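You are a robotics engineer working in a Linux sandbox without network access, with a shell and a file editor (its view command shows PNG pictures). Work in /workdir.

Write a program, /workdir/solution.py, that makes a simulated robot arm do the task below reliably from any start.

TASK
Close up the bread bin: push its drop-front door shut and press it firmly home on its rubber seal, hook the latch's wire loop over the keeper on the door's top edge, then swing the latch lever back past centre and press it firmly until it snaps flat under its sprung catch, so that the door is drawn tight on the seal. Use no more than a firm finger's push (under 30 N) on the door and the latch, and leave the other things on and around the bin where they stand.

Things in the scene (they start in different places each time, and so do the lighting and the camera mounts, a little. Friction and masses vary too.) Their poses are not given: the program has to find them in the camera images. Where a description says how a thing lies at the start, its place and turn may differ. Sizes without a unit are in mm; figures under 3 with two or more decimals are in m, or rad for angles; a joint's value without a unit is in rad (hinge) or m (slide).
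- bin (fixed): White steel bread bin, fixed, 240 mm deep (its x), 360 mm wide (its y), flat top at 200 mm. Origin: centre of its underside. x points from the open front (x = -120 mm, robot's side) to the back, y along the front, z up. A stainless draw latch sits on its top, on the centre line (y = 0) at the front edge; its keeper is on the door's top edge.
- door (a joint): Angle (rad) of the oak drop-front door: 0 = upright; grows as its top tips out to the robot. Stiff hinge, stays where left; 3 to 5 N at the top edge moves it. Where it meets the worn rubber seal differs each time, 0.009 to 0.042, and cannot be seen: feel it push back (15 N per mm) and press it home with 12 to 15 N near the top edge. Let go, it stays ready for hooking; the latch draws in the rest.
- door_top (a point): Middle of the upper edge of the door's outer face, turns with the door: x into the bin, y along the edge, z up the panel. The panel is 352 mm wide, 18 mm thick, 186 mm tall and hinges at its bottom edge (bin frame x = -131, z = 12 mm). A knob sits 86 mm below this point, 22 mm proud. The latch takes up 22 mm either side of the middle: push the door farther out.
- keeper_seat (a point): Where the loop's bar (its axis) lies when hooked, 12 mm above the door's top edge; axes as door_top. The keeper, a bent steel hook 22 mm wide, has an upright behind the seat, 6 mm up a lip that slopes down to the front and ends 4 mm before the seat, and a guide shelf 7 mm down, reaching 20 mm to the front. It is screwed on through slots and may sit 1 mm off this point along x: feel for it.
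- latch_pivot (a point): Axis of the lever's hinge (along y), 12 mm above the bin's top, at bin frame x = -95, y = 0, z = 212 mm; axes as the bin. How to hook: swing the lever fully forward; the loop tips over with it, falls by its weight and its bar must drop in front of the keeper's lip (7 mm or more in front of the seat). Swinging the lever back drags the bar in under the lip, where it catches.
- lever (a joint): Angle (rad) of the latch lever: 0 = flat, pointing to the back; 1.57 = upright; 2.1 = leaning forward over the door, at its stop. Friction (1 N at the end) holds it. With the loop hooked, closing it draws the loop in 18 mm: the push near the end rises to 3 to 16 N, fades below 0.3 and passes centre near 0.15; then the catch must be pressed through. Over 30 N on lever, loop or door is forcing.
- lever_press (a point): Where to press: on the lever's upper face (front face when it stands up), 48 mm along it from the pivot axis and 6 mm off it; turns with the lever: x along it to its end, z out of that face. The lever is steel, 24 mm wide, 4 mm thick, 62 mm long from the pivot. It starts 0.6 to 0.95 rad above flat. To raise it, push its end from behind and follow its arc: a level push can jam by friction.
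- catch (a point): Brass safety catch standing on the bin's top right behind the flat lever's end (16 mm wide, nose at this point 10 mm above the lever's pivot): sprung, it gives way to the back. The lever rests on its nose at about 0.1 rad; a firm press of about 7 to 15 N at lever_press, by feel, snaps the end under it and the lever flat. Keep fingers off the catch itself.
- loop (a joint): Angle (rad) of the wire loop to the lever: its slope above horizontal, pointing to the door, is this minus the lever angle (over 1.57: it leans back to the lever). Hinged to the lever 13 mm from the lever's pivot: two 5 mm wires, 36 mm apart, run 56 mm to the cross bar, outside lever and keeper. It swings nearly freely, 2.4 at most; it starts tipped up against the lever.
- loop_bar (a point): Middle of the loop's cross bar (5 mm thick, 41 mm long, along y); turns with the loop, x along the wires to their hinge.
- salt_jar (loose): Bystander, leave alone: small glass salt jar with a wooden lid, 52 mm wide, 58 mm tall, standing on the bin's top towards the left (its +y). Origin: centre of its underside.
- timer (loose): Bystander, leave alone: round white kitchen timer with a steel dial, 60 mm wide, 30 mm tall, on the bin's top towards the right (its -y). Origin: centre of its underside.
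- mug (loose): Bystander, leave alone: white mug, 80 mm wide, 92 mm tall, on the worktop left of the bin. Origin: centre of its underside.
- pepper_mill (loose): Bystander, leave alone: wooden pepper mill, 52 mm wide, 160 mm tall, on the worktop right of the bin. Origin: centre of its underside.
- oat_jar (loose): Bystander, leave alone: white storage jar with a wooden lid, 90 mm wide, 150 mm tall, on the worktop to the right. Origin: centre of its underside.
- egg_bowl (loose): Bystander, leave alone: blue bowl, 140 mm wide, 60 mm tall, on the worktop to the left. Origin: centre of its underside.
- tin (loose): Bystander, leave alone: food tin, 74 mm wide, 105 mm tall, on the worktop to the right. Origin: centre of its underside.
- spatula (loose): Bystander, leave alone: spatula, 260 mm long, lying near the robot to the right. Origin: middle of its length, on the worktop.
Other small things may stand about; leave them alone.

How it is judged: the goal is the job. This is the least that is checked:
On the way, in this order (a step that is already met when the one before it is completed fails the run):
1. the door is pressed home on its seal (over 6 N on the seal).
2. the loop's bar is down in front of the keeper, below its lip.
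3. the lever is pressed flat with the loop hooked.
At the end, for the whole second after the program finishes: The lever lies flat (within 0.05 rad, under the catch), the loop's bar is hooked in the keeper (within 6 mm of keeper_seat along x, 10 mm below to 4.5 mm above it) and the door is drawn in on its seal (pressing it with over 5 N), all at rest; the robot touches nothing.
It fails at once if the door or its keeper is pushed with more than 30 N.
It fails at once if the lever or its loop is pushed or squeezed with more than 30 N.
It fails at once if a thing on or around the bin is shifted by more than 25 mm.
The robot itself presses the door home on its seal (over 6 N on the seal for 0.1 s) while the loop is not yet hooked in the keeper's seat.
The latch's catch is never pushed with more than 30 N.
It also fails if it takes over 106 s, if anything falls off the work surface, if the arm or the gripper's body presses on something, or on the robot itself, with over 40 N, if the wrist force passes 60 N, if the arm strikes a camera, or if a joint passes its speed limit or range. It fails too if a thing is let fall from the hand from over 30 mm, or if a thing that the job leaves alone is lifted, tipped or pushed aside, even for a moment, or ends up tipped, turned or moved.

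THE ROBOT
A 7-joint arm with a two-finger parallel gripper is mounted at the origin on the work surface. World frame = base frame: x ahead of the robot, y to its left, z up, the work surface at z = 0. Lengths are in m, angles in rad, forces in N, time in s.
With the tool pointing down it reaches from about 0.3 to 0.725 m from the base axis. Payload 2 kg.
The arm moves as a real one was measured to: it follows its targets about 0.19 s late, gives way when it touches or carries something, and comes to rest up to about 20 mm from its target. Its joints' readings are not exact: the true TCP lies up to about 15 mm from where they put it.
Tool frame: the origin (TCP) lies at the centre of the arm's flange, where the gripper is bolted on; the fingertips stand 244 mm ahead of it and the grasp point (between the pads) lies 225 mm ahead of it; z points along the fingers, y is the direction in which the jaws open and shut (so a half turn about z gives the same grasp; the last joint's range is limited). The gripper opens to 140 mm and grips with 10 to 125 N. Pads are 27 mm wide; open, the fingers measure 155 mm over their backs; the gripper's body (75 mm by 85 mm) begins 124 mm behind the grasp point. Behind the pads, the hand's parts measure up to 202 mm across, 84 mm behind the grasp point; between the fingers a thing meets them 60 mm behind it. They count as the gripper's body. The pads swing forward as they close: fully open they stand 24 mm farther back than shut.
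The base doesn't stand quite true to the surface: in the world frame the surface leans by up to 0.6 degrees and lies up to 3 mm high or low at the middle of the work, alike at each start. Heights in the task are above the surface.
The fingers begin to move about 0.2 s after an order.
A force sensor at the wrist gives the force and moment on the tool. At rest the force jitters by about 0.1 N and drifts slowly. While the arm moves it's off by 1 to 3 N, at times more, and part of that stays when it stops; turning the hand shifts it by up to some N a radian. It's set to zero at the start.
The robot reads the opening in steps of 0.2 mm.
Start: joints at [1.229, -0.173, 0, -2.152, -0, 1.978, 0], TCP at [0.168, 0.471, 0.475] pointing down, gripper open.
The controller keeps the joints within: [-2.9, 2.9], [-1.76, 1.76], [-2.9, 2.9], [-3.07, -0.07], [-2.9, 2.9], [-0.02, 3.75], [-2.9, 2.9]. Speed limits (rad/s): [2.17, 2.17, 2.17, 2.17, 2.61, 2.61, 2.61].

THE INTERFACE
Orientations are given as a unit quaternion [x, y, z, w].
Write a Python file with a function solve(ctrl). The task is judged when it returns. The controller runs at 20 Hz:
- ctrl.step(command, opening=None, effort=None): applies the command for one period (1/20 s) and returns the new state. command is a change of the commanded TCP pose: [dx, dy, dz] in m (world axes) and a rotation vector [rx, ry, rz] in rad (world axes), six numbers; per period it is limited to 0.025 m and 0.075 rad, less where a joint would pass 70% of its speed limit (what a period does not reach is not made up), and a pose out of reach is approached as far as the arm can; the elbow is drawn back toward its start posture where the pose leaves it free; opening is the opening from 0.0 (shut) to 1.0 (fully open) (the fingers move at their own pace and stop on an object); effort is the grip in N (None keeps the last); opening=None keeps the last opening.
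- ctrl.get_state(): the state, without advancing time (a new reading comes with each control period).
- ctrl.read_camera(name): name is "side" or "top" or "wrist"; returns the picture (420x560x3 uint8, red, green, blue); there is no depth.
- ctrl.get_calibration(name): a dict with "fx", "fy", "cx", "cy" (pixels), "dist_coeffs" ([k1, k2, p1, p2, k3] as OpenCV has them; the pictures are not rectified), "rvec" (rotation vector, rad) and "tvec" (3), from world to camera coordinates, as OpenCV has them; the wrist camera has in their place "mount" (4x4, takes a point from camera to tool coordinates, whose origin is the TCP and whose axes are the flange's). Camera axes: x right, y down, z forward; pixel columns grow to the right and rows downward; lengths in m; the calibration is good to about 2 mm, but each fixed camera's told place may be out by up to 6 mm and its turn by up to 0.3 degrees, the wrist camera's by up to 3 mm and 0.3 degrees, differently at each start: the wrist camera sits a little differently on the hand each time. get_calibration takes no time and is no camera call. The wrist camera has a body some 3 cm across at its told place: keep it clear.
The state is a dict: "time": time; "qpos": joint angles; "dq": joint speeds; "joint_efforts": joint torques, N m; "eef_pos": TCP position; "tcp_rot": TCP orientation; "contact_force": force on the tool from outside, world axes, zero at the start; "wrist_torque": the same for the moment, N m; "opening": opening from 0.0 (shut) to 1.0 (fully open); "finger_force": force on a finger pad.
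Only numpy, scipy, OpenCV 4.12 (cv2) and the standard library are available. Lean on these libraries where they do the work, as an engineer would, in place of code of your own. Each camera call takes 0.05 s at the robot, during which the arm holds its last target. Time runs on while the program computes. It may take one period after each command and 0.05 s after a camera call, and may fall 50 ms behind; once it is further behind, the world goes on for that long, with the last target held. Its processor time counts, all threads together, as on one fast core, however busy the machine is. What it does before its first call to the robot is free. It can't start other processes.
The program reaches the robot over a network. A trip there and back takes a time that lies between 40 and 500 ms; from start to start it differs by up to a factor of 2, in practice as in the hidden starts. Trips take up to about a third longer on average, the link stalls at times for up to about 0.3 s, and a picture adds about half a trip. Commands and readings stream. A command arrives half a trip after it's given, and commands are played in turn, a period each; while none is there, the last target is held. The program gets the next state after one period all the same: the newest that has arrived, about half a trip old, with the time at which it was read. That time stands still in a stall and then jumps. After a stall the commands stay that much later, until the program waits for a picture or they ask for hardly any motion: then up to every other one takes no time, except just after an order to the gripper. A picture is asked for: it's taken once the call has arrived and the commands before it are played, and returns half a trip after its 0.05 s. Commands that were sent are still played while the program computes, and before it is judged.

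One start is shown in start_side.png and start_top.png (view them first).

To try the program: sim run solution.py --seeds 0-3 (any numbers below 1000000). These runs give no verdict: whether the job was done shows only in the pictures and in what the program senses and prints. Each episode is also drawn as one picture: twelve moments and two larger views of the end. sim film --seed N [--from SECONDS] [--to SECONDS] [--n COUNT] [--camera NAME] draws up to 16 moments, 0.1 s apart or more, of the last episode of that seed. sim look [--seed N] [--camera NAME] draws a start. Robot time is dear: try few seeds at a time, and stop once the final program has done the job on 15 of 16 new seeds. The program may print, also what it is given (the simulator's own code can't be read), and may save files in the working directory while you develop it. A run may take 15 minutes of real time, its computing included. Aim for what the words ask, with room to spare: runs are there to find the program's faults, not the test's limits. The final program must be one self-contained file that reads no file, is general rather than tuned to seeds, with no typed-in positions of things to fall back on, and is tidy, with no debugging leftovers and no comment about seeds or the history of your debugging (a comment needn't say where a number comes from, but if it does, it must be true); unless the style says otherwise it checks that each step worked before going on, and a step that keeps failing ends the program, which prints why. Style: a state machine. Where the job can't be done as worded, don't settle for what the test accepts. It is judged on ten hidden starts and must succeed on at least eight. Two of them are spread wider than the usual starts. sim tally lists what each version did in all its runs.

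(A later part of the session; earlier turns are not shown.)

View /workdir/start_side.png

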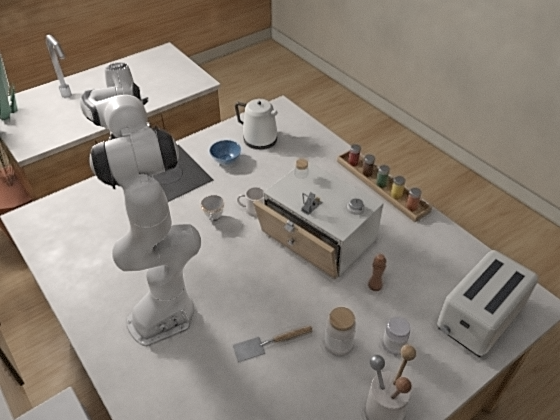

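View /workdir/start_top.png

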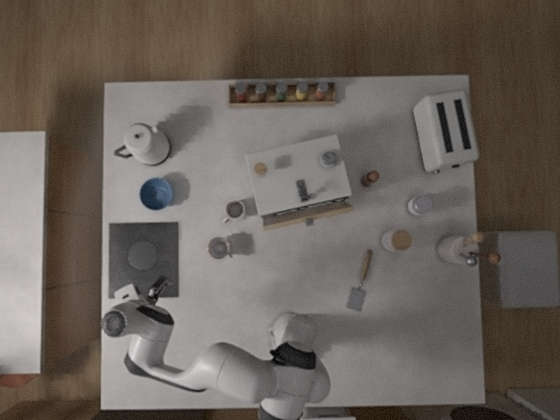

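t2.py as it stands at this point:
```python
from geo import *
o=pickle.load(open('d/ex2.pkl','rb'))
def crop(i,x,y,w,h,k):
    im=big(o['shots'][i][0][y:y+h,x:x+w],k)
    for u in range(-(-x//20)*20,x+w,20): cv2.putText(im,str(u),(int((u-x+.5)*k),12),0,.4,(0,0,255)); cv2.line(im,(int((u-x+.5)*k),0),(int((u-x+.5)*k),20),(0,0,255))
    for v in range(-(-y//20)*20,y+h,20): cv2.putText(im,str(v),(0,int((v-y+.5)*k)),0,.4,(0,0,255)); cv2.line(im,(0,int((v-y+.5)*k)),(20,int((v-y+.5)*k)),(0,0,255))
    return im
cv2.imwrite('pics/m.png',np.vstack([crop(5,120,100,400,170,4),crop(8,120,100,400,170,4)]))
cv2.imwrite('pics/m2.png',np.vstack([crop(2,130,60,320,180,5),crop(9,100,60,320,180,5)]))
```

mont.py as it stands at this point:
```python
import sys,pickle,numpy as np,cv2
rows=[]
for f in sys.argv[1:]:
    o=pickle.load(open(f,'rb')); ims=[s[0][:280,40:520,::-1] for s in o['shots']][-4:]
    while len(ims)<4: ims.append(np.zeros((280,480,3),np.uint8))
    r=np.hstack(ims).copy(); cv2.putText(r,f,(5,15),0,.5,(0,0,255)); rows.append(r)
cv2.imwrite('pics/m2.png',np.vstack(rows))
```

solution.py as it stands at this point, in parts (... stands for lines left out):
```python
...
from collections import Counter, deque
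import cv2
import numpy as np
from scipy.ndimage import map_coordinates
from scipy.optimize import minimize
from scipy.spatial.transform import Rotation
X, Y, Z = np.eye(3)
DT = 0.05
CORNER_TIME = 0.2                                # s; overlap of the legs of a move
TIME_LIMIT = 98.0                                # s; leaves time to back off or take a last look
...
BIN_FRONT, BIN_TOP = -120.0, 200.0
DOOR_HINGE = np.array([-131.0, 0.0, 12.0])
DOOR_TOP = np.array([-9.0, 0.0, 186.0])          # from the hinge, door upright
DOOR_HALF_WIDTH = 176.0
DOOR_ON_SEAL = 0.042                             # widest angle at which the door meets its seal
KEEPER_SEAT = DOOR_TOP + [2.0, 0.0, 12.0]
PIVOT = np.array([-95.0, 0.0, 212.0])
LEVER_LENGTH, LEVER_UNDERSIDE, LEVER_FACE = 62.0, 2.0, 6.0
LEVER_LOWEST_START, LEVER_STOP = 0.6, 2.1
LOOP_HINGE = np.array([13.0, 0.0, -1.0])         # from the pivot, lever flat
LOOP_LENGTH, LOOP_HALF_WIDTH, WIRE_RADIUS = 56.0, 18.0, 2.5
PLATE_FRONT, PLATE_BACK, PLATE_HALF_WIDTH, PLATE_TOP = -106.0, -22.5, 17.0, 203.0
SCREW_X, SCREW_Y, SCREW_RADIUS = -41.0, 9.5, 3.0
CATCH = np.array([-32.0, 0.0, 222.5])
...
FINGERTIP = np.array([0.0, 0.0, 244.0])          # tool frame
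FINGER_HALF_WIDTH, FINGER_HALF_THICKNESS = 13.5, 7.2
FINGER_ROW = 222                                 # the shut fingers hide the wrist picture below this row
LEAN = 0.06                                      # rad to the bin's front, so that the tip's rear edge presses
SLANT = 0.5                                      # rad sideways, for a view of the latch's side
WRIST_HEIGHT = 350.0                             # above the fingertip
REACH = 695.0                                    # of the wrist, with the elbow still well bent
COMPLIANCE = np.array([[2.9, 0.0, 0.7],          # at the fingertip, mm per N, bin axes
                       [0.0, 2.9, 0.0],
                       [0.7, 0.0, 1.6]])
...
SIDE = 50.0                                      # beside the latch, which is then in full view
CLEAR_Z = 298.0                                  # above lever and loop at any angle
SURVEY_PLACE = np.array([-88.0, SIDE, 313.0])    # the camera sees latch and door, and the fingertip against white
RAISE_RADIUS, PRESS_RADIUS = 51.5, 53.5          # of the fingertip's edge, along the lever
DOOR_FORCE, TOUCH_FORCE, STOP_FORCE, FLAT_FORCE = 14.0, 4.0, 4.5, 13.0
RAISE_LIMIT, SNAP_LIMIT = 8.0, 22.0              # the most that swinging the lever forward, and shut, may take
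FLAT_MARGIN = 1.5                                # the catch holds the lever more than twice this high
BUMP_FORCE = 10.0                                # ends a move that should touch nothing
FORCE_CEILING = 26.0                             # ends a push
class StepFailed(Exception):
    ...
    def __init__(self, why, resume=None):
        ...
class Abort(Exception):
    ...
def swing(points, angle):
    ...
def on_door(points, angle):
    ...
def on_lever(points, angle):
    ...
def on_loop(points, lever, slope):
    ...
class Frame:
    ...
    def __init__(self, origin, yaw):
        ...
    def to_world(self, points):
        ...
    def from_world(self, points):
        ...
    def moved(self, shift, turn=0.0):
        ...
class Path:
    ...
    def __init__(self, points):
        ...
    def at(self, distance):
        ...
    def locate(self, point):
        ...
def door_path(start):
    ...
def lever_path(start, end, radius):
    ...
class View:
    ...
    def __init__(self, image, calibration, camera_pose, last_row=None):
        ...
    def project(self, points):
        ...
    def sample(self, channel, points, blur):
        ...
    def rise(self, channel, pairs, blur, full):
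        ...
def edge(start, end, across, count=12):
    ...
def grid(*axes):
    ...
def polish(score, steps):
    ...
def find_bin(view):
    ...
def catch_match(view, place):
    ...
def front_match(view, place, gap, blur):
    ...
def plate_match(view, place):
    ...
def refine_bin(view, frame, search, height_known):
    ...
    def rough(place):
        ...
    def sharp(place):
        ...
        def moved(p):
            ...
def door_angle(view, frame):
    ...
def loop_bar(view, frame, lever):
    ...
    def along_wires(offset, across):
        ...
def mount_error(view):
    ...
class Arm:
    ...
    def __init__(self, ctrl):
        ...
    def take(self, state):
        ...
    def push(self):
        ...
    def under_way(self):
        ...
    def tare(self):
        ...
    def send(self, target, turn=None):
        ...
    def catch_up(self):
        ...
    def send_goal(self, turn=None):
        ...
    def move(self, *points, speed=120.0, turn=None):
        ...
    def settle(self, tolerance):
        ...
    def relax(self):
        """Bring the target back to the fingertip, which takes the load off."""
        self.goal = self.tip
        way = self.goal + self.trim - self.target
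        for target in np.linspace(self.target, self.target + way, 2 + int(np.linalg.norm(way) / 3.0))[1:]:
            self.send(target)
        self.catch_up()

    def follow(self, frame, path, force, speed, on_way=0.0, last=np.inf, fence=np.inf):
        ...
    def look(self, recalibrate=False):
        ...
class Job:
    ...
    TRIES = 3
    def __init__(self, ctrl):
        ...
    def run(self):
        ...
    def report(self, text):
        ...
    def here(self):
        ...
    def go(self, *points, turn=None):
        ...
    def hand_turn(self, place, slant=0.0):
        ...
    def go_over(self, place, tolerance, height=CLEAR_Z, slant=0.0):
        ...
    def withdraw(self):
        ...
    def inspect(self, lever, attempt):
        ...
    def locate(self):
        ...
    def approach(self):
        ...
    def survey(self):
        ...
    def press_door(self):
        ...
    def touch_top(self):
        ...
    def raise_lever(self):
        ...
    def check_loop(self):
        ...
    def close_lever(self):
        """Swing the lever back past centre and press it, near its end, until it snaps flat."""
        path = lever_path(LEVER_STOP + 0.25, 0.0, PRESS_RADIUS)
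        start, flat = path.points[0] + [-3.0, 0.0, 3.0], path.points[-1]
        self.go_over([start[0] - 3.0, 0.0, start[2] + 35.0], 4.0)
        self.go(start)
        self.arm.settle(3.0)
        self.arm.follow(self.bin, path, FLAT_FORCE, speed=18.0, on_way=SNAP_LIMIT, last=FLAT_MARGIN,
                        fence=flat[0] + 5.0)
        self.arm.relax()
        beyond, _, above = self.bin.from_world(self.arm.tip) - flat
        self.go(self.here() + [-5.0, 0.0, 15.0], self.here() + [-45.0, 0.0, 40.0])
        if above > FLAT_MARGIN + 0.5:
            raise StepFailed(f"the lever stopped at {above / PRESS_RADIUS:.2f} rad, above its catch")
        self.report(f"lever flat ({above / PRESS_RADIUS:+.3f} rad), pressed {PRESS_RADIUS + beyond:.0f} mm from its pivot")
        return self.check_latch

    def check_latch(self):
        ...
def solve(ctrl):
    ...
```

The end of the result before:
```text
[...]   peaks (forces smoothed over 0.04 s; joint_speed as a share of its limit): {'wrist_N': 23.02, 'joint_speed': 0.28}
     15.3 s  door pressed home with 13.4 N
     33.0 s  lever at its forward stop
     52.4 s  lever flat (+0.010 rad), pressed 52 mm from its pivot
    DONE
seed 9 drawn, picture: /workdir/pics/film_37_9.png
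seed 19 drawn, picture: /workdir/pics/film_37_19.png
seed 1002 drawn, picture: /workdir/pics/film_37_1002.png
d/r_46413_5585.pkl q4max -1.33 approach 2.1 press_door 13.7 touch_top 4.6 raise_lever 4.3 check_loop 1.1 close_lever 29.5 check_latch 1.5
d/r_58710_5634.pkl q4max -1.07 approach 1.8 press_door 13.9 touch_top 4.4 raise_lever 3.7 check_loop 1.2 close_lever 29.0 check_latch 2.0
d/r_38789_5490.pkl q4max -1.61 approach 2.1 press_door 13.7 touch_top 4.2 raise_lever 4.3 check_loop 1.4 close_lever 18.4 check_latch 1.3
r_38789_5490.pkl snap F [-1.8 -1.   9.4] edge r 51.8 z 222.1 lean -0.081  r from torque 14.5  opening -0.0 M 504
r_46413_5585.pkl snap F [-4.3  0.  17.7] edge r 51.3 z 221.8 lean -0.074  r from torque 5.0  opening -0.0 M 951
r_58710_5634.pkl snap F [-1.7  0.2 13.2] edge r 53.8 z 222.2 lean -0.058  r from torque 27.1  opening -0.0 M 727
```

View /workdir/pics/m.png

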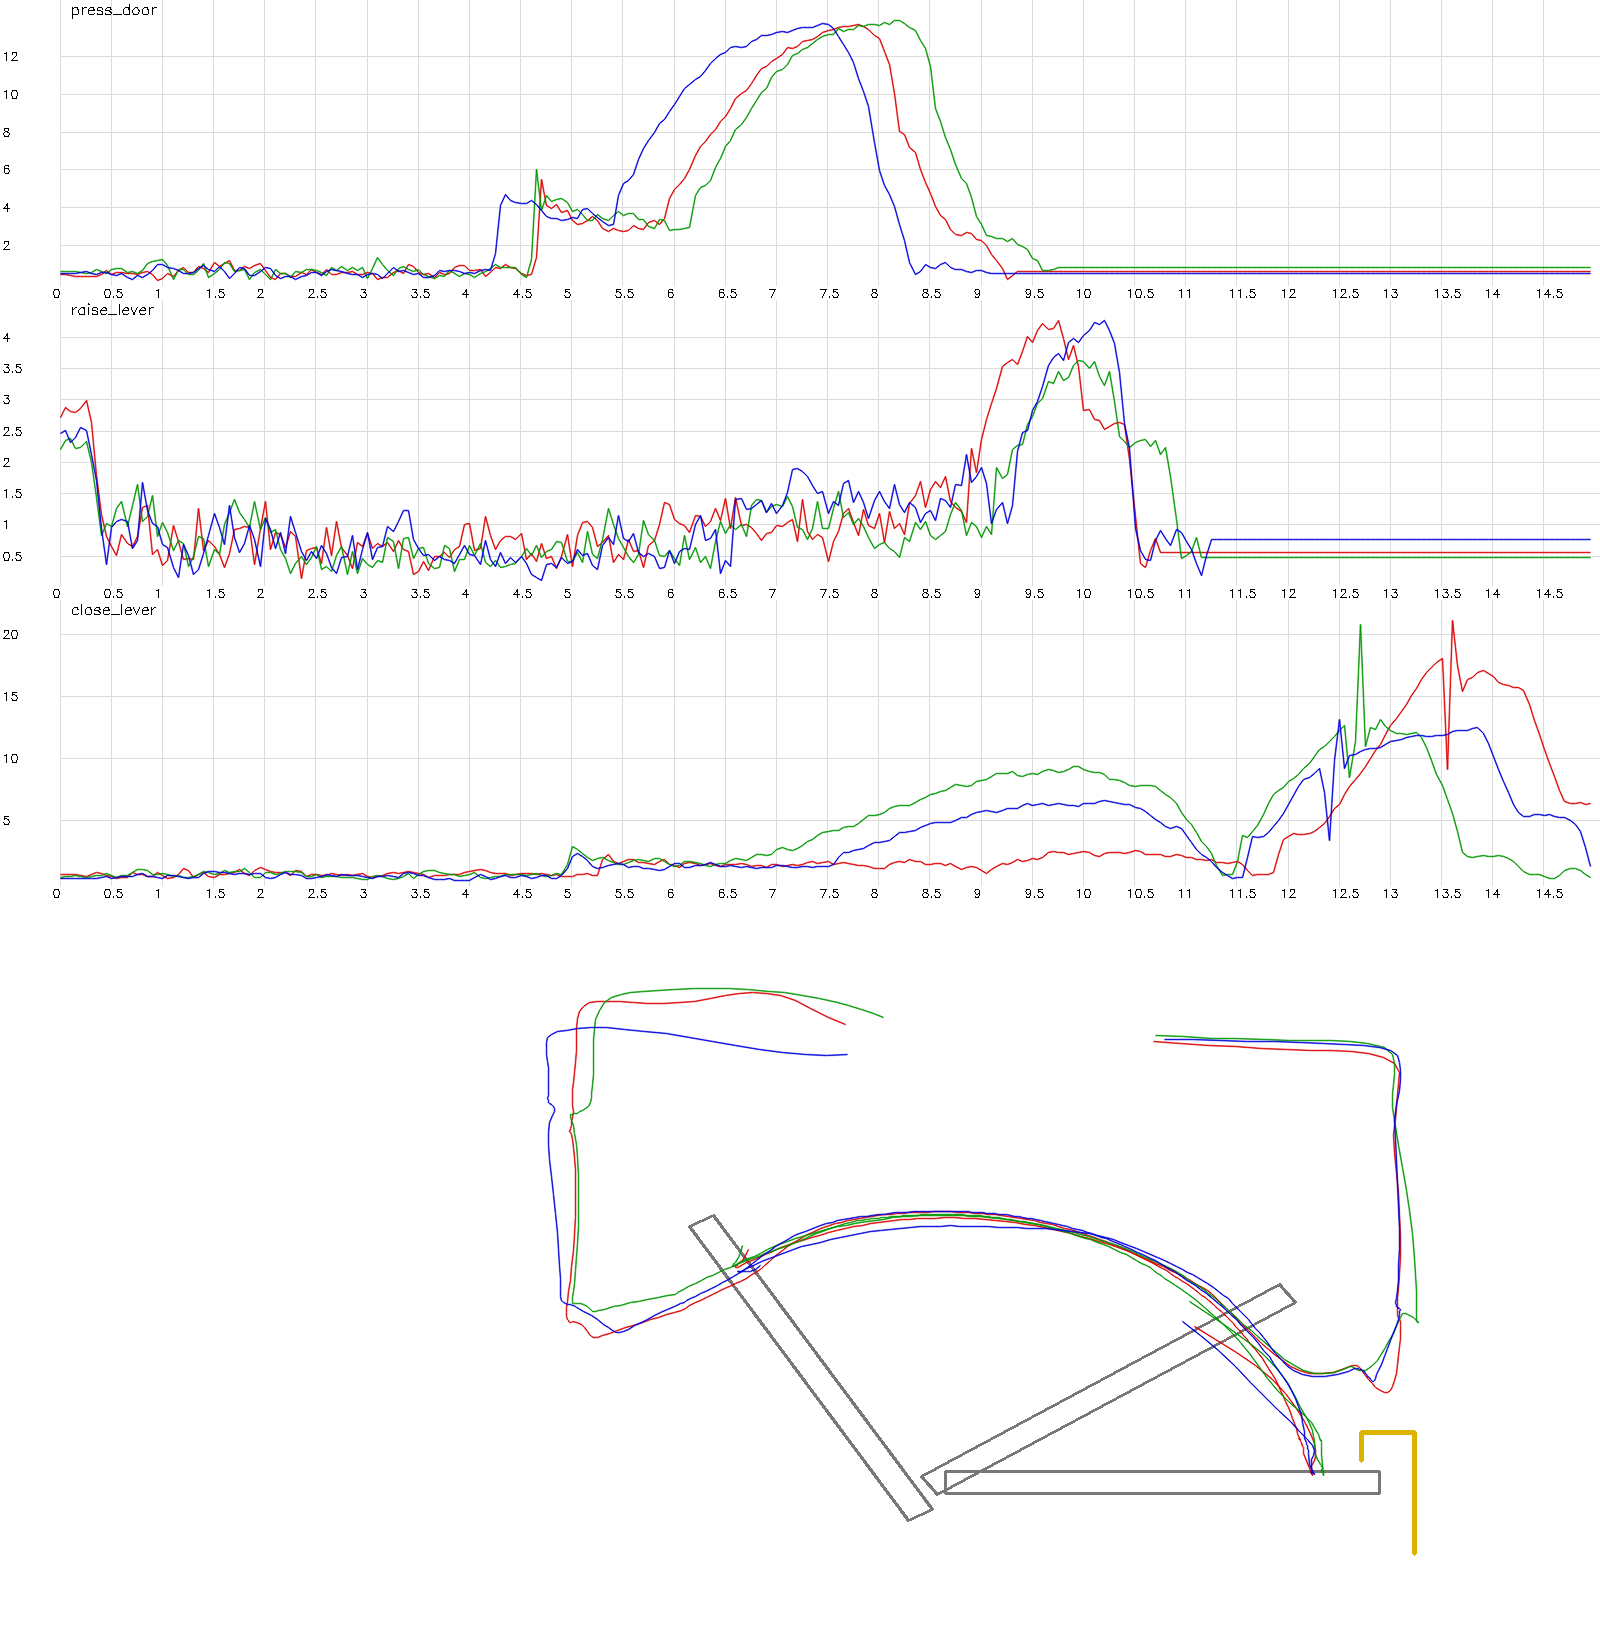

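```bash
cd /workdir; python3 - <<'E'
s=open('solution.py').read()
def rep(a,b):
    global s
    assert s.count(a)==1,a; s=s.replace(a,b)
rep('''        """Bring the target back to the fingertip, which takes the load off."""
        self.goal = self.tip
''','''        """Take the load off: bring the target back to the fingertip and, for the joints' friction, a little more."""
        self.goal = self.tip - 4.0 * self.push / max(np.linalg.norm(self.push), 3.0)
''')
rep('''        self.arm.follow(self.bin, path, FLAT_FORCE, speed=18.0, on_way=SNAP_LIMIT, last=FLAT_MARGIN,
                        fence=flat[0] + 5.0)
        self.arm.relax()
        beyond, _, above = self.bin.from_world(self.arm.tip) - flat
        self.go(self.here() + [-5.0, 0.0, 15.0], self.here() + [-45.0, 0.0, 40.0])
        if above > FLAT_MARGIN + 0.5:''','''        tip = self.arm.follow(self.bin, path, FLAT_FORCE, speed=18.0, on_way=SNAP_LIMIT, last=FLAT_MARGIN,
                              fence=flat[0] + 5.0)
        self.arm.relax()
        self.go(tip + [-5.0, 0.0, 17.0], tip + [-45.0, 0.0, 40.0])
        beyond, _, above = tip - flat
        if above > FLAT_MARGIN:''')
open('solution.py','w').write(s)
E
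md5sum solution.py; sim run solution.py --seeds 2000-2007 | tee fin2.txt
```

```text
5be8671d8655c4abbabd2e3ae61f5a03  solution.py
seed 2000: ran (58.44 s, 0.42 s of it while the program computed)
  peaks (forces smoothed over 0.04 s; joint_speed as a share of its limit): {'wrist_N': 14.1, 'joint_speed': 0.29}
  printed:
      5.8 s  bin at [663.  29.] mm, -0.02 rad; door at 0.244 rad
     15.6 s  door pressed home with 13.4 N
     23.0 s  door rests at 0.025 rad
     34.0 s  lever at its forward stop
     37.7 s  door at 0.025 rad, bar at x -9.8, z -6.8 mm from the keeper's seat
     53.2 s  lever flat (+0.001 rad), pressed 54 mm from its pivot
     57.0 s  door at 0.009 rad, bar at x +2.1, z -5.1 mm from the keeper's seat
    Done: the bin is shut and latched.
seed 2001: ran (59.18 s, 0.46 s of it while the program computed)
  peaks (forces smoothed over 0.04 s; joint_speed as a share of its limit): {'wrist_N': 18.71, 'joint_speed': 0.31}
  printed:
      6.5 s  bin at [697. -24.] mm, -0.00 rad; door at 0.241 rad
     16.3 s  door pressed home with 13.5 N
     23.9 s  door rests at 0.010 rad
     35.3 s  lever at its forward stop
     38.5 s  door at 0.013 rad, bar at x -11.5, z -8.5 mm from the keeper's seat
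     54.5 s  lever flat (-0.002 rad), pressed 51 mm from its pivot
     57.8 s  door at 0.003 rad, bar at x +0.9, z -4.6 mm from the keeper's seat
    Done: the bin is shut and latched.
seed 2002: ran (57.65 s, 0.45 s of it while the program computed)
  peaks (forces smoothed over 0.04 s; joint_speed as a share of its limit): {'wrist_N': 18.66, 'joint_speed': 0.25}
  printed:
      5.5 s  bin at [638.  81.] mm, -0.24 rad; door at 0.249 rad
     15.2 s  door pressed home with 13.4 N
     22.3 s  door rests at 0.007 rad
     33.6 s  lever at its forward stop
     37.0 s  door at 0.007 rad, bar at x -13.1, z -7.5 mm from the keeper's seat
     52.8 s  lever flat (-0.007 rad), pressed 52 mm from its pivot
     56.2 s  door at 0.002 rad, bar at x +0.9, z -6.2 mm from the keeper's seat
    Done: the bin is shut and latched.
seed 2003: ran (56.93 s, 0.43 s of it while the program computed)
  peaks (forces smoothed over 0.04 s; joint_speed as a share of its limit): {'wrist_N': 13.32, 'joint_speed': 0.35}
  printed:
      5.7 s  bin at [667.  25.] mm, 0.28 rad; door at 0.303 rad
     15.6 s  door pressed home with 13.4 N
     22.1 s  door rests at 0.026 rad
     33.2 s  lever at its forward stop
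     36.4 s  door at 0.028 rad, bar at x -9.2, z -6.8 mm from the keeper's seat
     52.3 s  lever flat (+0.000 rad), pressed 54 mm from its pivot
     55.5 s  door at 0.011 rad, bar at x +2.4, z -3.4 mm from the keeper's seat
    Done: the bin is shut and latched.
seed 2004: ran (56.23 s, 0.43 s of it while the program computed)
  peaks (forces smoothed over 0.04 s; joint_speed as a share of its limit): {'wrist_N': 14.13, 'joint_speed': 0.31}
  printed:
      6.1 s  bin at [ 590. -173.] mm, 0.07 rad; door at 0.227 rad
     15.3 s  door pressed home with 13.4 N
     22.0 s  door rests at 0.029 rad
     33.3 s  lever at its forward stop
     36.5 s  door at 0.032 rad, bar at x -7.9, z -7.8 mm from the keeper's seat
     51.6 s  lever flat (+0.002 rad), pressed 53 mm from its pivot
     54.8 s  door at 0.008 rad, bar at x +1.7, z -2.3 mm from the keeper's seat
    Done: the bin is shut and latched.
seed 2005: ran (55.5 s, 0.43 s of it while the program computed)
  peaks (forces smoothed over 0.04 s; joint_speed as a share of its limit): {'wrist_N': 13.77, 'joint_speed': 0.35}
  printed:
      5.3 s  bin at [639.  96.] mm, 0.22 rad; door at 0.134 rad
     13.9 s  door pressed home with 13.4 N
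     20.7 s  door rests at 0.037 rad
     31.7 s  lever at its forward stop
     34.8 s  door at 0.029 rad, bar at x -7.4, z -10.3 mm from the keeper's seat
     50.8 s  lever flat (+0.000 rad), pressed 54 mm from its pivot
     54.1 s  door at 0.011 rad, bar at x +2.4, z -3.4 mm from the keeper's seat
    Done: the bin is shut and latched.
seed 2006: ran (56.01 s, 0.44 s of it while the program computed)
  peaks (forces smoothed over 0.04 s; joint_speed as a share of its limit): {'wrist_N': 20.22, 'joint_speed': 0.28}
  printed:
      6.1 s  bin at [691. -76.] mm, -0.11 rad; door at 0.187 rad
     15.3 s  door pressed home with 13.4 N
     21.7 s  door rests at 0.009 rad
     32.7 s  lever at its forward stop
     35.8 s  door at 0.011 rad, bar at x -12.3, z -7.5 mm from the keeper's seat
     51.3 s  lever flat (-0.003 rad), pressed 52 mm from its pivot
     54.6 s  door at 0.003 rad, bar at x +1.0, z -5.7 mm from the keeper's seat
    Done: the bin is shut and latched.
seed 2007: ran (57.02 s, 0.44 s of it while the program computed)
  peaks (forces smoothed over 0.04 s; joint_speed as a share of its limit): {'wrist_N': 17.07, 'joint_speed': 0.31}
  printed:
      6.2 s  bin at [697. -69.] mm, 0.07 rad; door at 0.186 rad
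     15.5 s  door pressed home with 13.4 N
     22.4 s  door rests at 0.015 rad
     33.6 s  lever at its forward stop
     36.9 s  door at 0.017 rad, bar at x -11.5, z -6.4 mm from the keeper's seat
     52.2 s  lever flat (-0.001 rad), pressed 52 mm from its pivot
     55.6 s  door at 0.006 rad, bar at x +2.5, z -11.2 mm from the keeper's seat
    Done: the bin is shut and latched.
seed 2000 drawn, picture: /workdir/pics/film_45_2000.png
seed 2001 drawn, picture: /workdir/pics/film_45_2001.png
seed 2002 drawn, picture: /workdir/pics/film_45_2002.png
seed 2003 drawn, picture: /workdir/pics/film_45_2003.png
seed 2004 drawn, picture: /workdir/pics/film_45_2004.png
seed 2005 drawn, picture: /workdir/pics/film_45_2005.png
seed 2006 drawn, picture: /workdir/pics/film_45_2006.png
seed 2007 drawn, picture: /workdir/pics/film_45_2007.png
8 run
```

```bash
cd /workdir; sim run solution.py --seeds 2008-2015 | tee fin3.txt; python3 - <<'E'
import cv2,glob,numpy as np
fs=[sorted(glob.glob(f'pics/film_*_{s}.png'))[-1] for s in range(2000,2016)]
w=[];t=[]
for f in fs:
    im=cv2.imread(f); a=cv2.resize(im[675:885,60:420],None,fx=1.33,fy=1.33,interpolation=cv2.INTER_CUBIC); cv2.putText(a,f[-8:-4],(5,270),0,.6,(0,0,255),2); w.append(a)
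    t.append(np.hstack([im[40:225,90:300],im[490:675,990:1200]]))
cv2.imwrite('pics/m.png',np.vstack([np.hstack(w[i:i+4]) for i in range(0,16,4)]))
cv2.imwrite('pics/m2.png',np.vstack([np.hstack(t[i:i+4]) for i in range(0,16,4)]))
E
```

View /workdir/pics/m.png

View /workdir/pics/m2.png

```text
seed 2008: ran (55.43 s, 0.48 s of it while the program computed)
  peaks (forces smoothed over 0.04 s; joint_speed as a share of its limit): {'wrist_N': 16.04, 'joint_speed': 0.21}
  printed:
      5.1 s  bin at [583. 102.] mm, -0.32 rad; door at 0.179 rad
     13.9 s  door pressed home with 13.3 N
     21.4 s  door rests at 0.036 rad
     32.7 s  lever at its forward stop
     35.8 s  door at 0.031 rad, bar at x -8.1, z -7.8 mm from the keeper's seat
     50.8 s  lever flat (-0.005 rad), pressed 52 mm from its pivot
     54.0 s  door at 0.005 rad, bar at x +1.4, z -5.7 mm from the keeper's seat
    Done: the bin is shut and latched.
seed 2009: ran (57.78 s, 0.45 s of it while the program computed)
  peaks (forces smoothed over 0.04 s; joint_speed as a share of its limit): {'wrist_N': 17.09, 'joint_speed': 0.28}
  printed:
      6.0 s  bin at [658. -30.] mm, -0.07 rad; door at 0.187 rad
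     15.3 s  door pressed home with 13.5 N
     22.6 s  door rests at 0.014 rad
     33.7 s  lever at its forward stop
     37.0 s  door at 0.015 rad, bar at x -11.3, z -8.0 mm from the keeper's seat
     52.6 s  lever flat (-0.001 rad), pressed 52 mm from its pivot
     56.3 s  door at 0.005 rad, bar at x +1.3, z -5.1 mm from the keeper's seat
    Done: the bin is shut and latched.
seed 2010: ran (57.76 s, 0.41 s of it while the program computed)
  peaks (forces smoothed over 0.04 s; joint_speed as a share of its limit): {'wrist_N': 16.77, 'joint_speed': 0.27}
  printed:
      5.8 s  bin at [706. 110.] mm, -0.18 rad; door at 0.279 rad
     15.3 s  door pressed home with 13.4 N
     22.5 s  door rests at 0.029 rad
     33.8 s  lever at its forward stop
     37.2 s  door at 0.036 rad, bar at x -7.2, z -7.7 mm from the keeper's seat
     52.9 s  lever flat (-0.007 rad), pressed 53 mm from its pivot
     56.3 s  door at 0.007 rad, bar at x +2.1, z -7.9 mm from the keeper's seat
    Done: the bin is shut and latched.
seed 2011: ran (59.0 s, 0.44 s of it while the program computed)
  peaks (forces smoothed over 0.04 s; joint_speed as a share of its limit): {'wrist_N': 14.06, 'joint_speed': 0.26}
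  printed:
      5.8 s  bin at [634. -30.] mm, -0.18 rad; door at 0.241 rad
     15.6 s  door pressed home with 13.4 N
     22.9 s  door rests at 0.034 rad
     34.2 s  lever at its forward stop
     37.6 s  door at 0.036 rad, bar at x -7.6, z -6.7 mm from the keeper's seat
     53.9 s  lever flat (-0.001 rad), pressed 54 mm from its pivot
     57.5 s  door at 0.013 rad, bar at x +2.9, z -5.0 mm from the keeper's seat
    Done: the bin is shut and latched.
seed 2012: ran (58.3 s, 0.42 s of it while the program computed)
  peaks (forces smoothed over 0.04 s; joint_speed as a share of its limit): {'wrist_N': 13.87, 'joint_speed': 0.27}
  printed:
      6.0 s  bin at [700. -61.] mm, -0.15 rad; door at 0.275 rad
     15.9 s  door pressed home with 13.4 N
     22.8 s  door rests at 0.041 rad
     33.8 s  lever at its forward stop
     37.0 s  door at 0.036 rad, bar at x -7.4, z -7.2 mm from the keeper's seat
     53.3 s  lever flat (-0.003 rad), pressed 54 mm from its pivot
     56.9 s  door at 0.012 rad, bar at x +2.9, z -6.7 mm from the keeper's seat
    Done: the bin is shut and latched.
seed 2013: ran (57.28 s, 0.47 s of it while the program computed)
  peaks (forces smoothed over 0.04 s; joint_speed as a share of its limit): {'wrist_N': 19.04, 'joint_speed': 0.34}
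  printed:
      6.4 s  bin at [ 653. -182.] mm, 0.24 rad; door at 0.279 rad
     16.3 s  door pressed home with 13.4 N
     23.0 s  door rests at 0.011 rad
     33.9 s  lever at its forward stop
     37.2 s  door at 0.020 rad, bar at x -11.0, z -6.3 mm from the keeper's seat
     52.6 s  lever flat (-0.000 rad), pressed 53 mm from its pivot
     55.8 s  door at 0.005 rad, bar at x +1.5, z -6.2 mm from the keeper's seat
    Done: the bin is shut and latched.
seed 2014: ran (58.16 s, 0.42 s of it while the program computed)
  peaks (forces smoothed over 0.04 s; joint_speed as a share of its limit): {'wrist_N': 20.72, 'joint_speed': 0.28}
  printed:
      5.6 s  bin at [678. 133.] mm, -0.01 rad; door at 0.267 rad
     15.2 s  door pressed home with 13.4 N
     21.6 s  door rests at 0.013 rad
     32.8 s  lever at its forward stop
     36.1 s  door at 0.017 rad, bar at x -11.7, z -5.9 mm from the keeper's seat
     53.1 s  lever flat (-0.009 rad), pressed 54 mm from its pivot
     56.7 s  door at 0.003 rad, bar at x +0.9, z -5.1 mm from the keeper's seat
    Done: the bin is shut and latched.
seed 2015: ran (56.98 s, 0.36 s of it while the program computed)
  peaks (forces smoothed over 0.04 s; joint_speed as a share of its limit): {'wrist_N': 13.78, 'joint_speed': 0.33}
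  printed:
      5.8 s  bin at [590. -15.] mm, 0.25 rad; door at 0.164 rad
     14.9 s  door pressed home with 13.4 N
     21.9 s  door rests at 0.030 rad
     33.4 s  lever at its forward stop
     36.7 s  door at 0.034 rad, bar at x -8.2, z -6.2 mm from the keeper's seat
     52.1 s  lever flat (+0.001 rad), pressed 53 mm from its pivot
     55.5 s  door at 0.011 rad, bar at x +2.8, z -7.3 mm from the keeper's seat
    Done: the bin is shut and latched.
seed 2008 drawn, picture: /workdir/pics/film_53_2008.png
seed 2009 drawn, picture: /workdir/pics/film_53_2009.png
seed 2010 drawn, picture: /workdir/pics/film_53_2010.png
seed 2011 drawn, picture: /workdir/pics/film_53_2011.png
seed 2012 drawn, picture: /workdir/pics/film_53_2012.png
seed 2013 drawn, picture: /workdir/pics/film_53_2013.png
seed 2014 drawn, picture: /workdir/pics/film_53_2014.png
seed 2015 drawn, picture: /workdir/pics/film_53_2015.png
8 run
```

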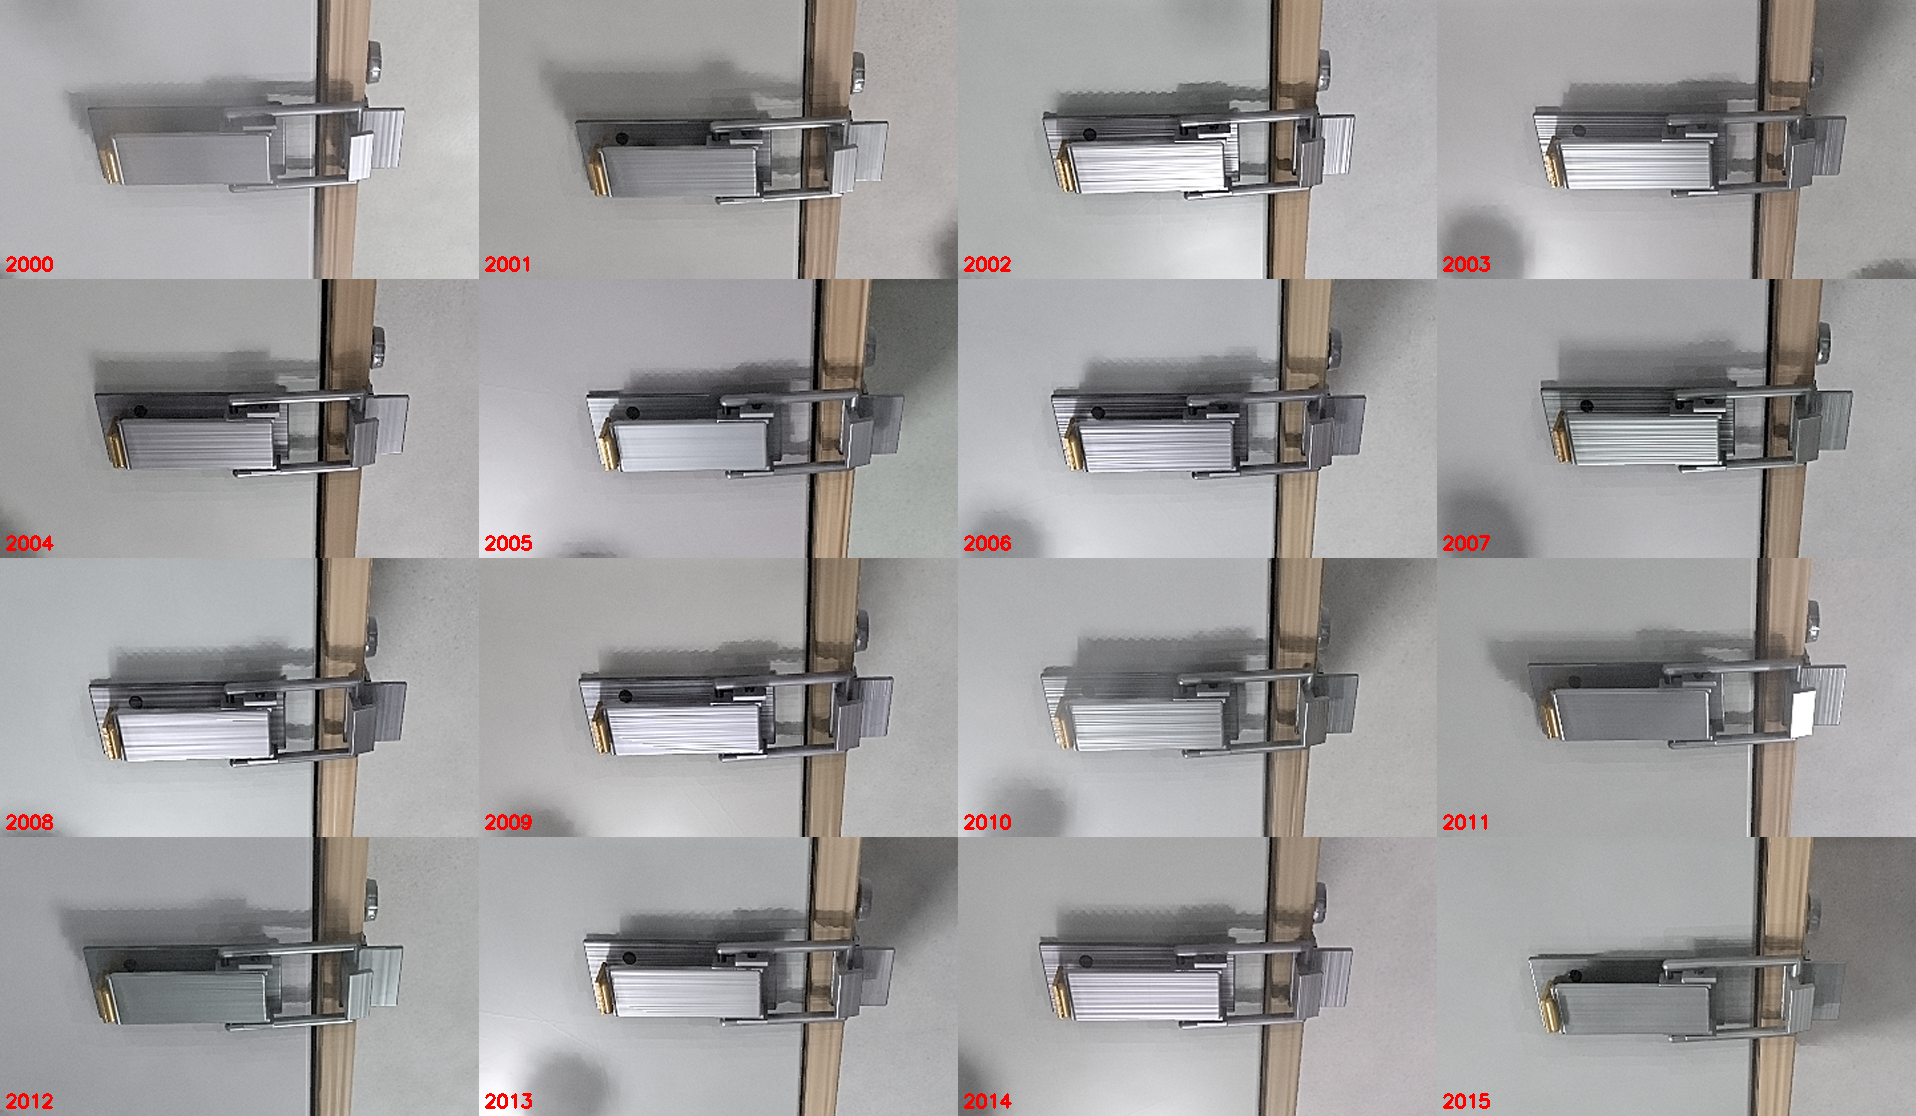

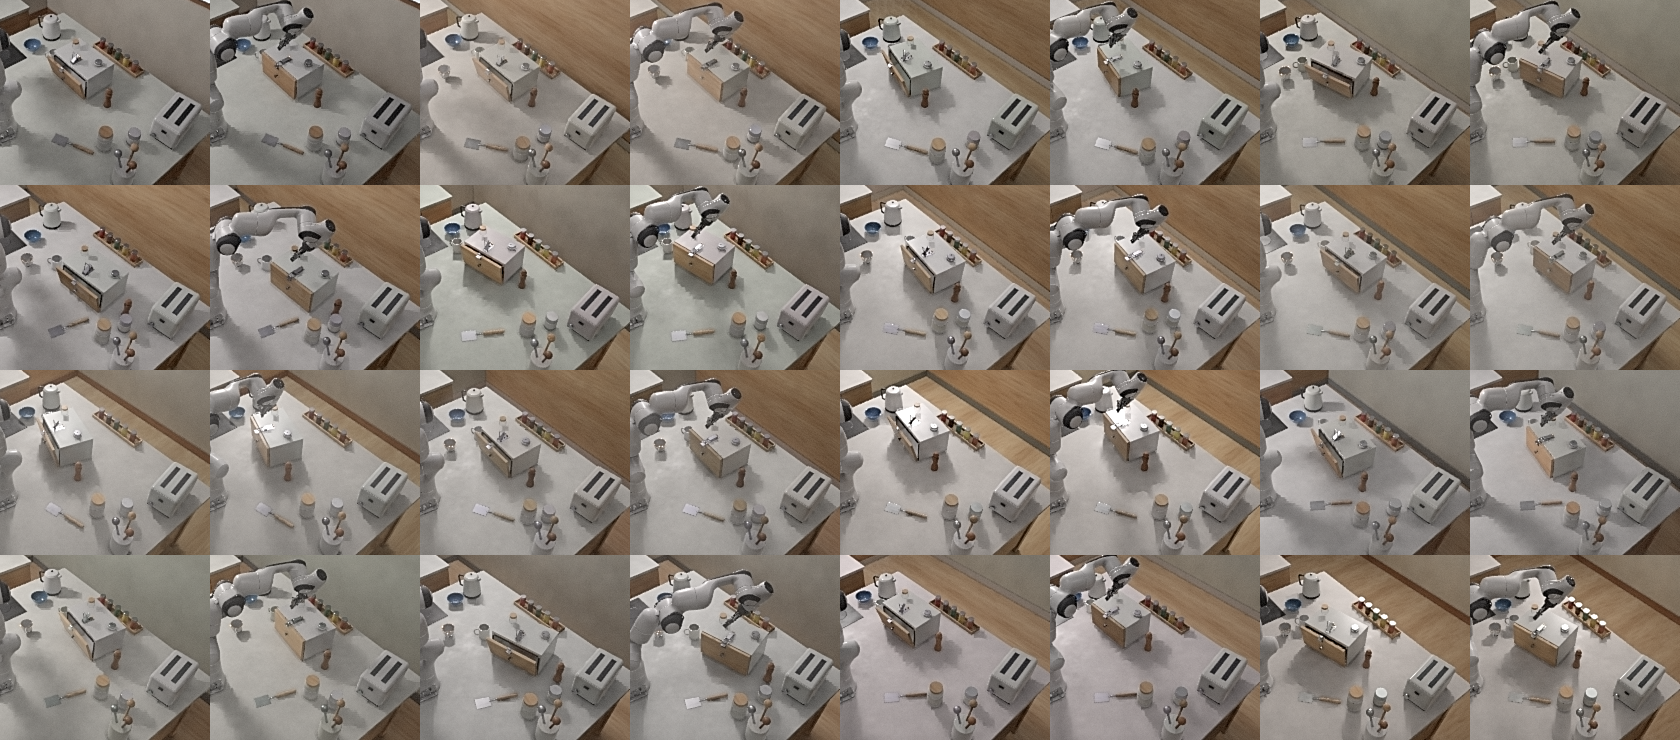

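```bash
cd /workdir; md5sum solution.py; sim tally | tail -25; grep -niE "seed|debug|pickle|open\(" solution.py; mkdir -p dev; for f in *.py *.sh *.txt d looks; do [ "$f" != solution.py ] && mv "$f" dev/; done; rm -rf __pycache__; ls
```

```text
5be8671d8655c4abbabd2e3ae61f5a03  solution.py
versions 1-4: 7 runs
version 5, dev.py: 6 runs, on seeds 2,4,8,14,18-19; peak wrist force 19 N, highest fall 0 mm, largest shift of a thing to be left alone 0 mm
version 6, dev.py: 3 runs, on seeds 9,18,22; peak wrist force 18 N, highest fall 0 mm, largest shift of a thing to be left alone 0 mm
version 7, dev.py: 3 runs, on seeds 8-9,22; peak wrist force 18 N, highest fall 0 mm, largest shift of a thing to be left alone 0 mm
version 8, st1.py: 1 runs, on seeds 9; peak wrist force 18 N, highest fall 0 mm, largest shift of a thing to be left alone 0 mm
version 9, st2.py: 1 runs, on seeds 0; peak wrist force 20 N, highest fall 0 mm, largest shift of a thing to be left alone 0 mm
version 10, solution.py: 8 runs, on seeds 1000-1007; peak wrist force 25 N, highest fall 0 mm, largest shift of a thing to be left alone 0 mm
version 11, dev.py: 1 runs, on seeds 1002; peak wrist force 26 N, highest fall 0 mm, largest shift of a thing to be left alone 0 mm
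version 12, dev.py: 2 runs, on seeds 9,1002; peak wrist force 23 N, highest fall 0 mm, largest shift of a thing to be left alone 0 mm
version 13, dev.py: 1 runs, on seeds 1002; peak wrist force 21 N, highest fall 0 mm, largest shift of a thing to be left alone 0 mm
version 14, st3.py: 1 runs, on seeds 1002; peak wrist force 21 N, highest fall 0 mm, largest shift of a thing to be left alone 0 mm
version 15, dev.py: 3 runs, on seeds 9,19,1002; peak wrist force 23 N, highest fall 0 mm, largest shift of a thing to be left alone 0 mm
version 16, solution.py as it stands: 16 runs, on seeds 2000-2015; peak wrist force 21 N, highest fall 0 mm, largest shift of a thing to be left alone 0 mm
dev
pics
solution.py
start_side.png
start_top.png
```

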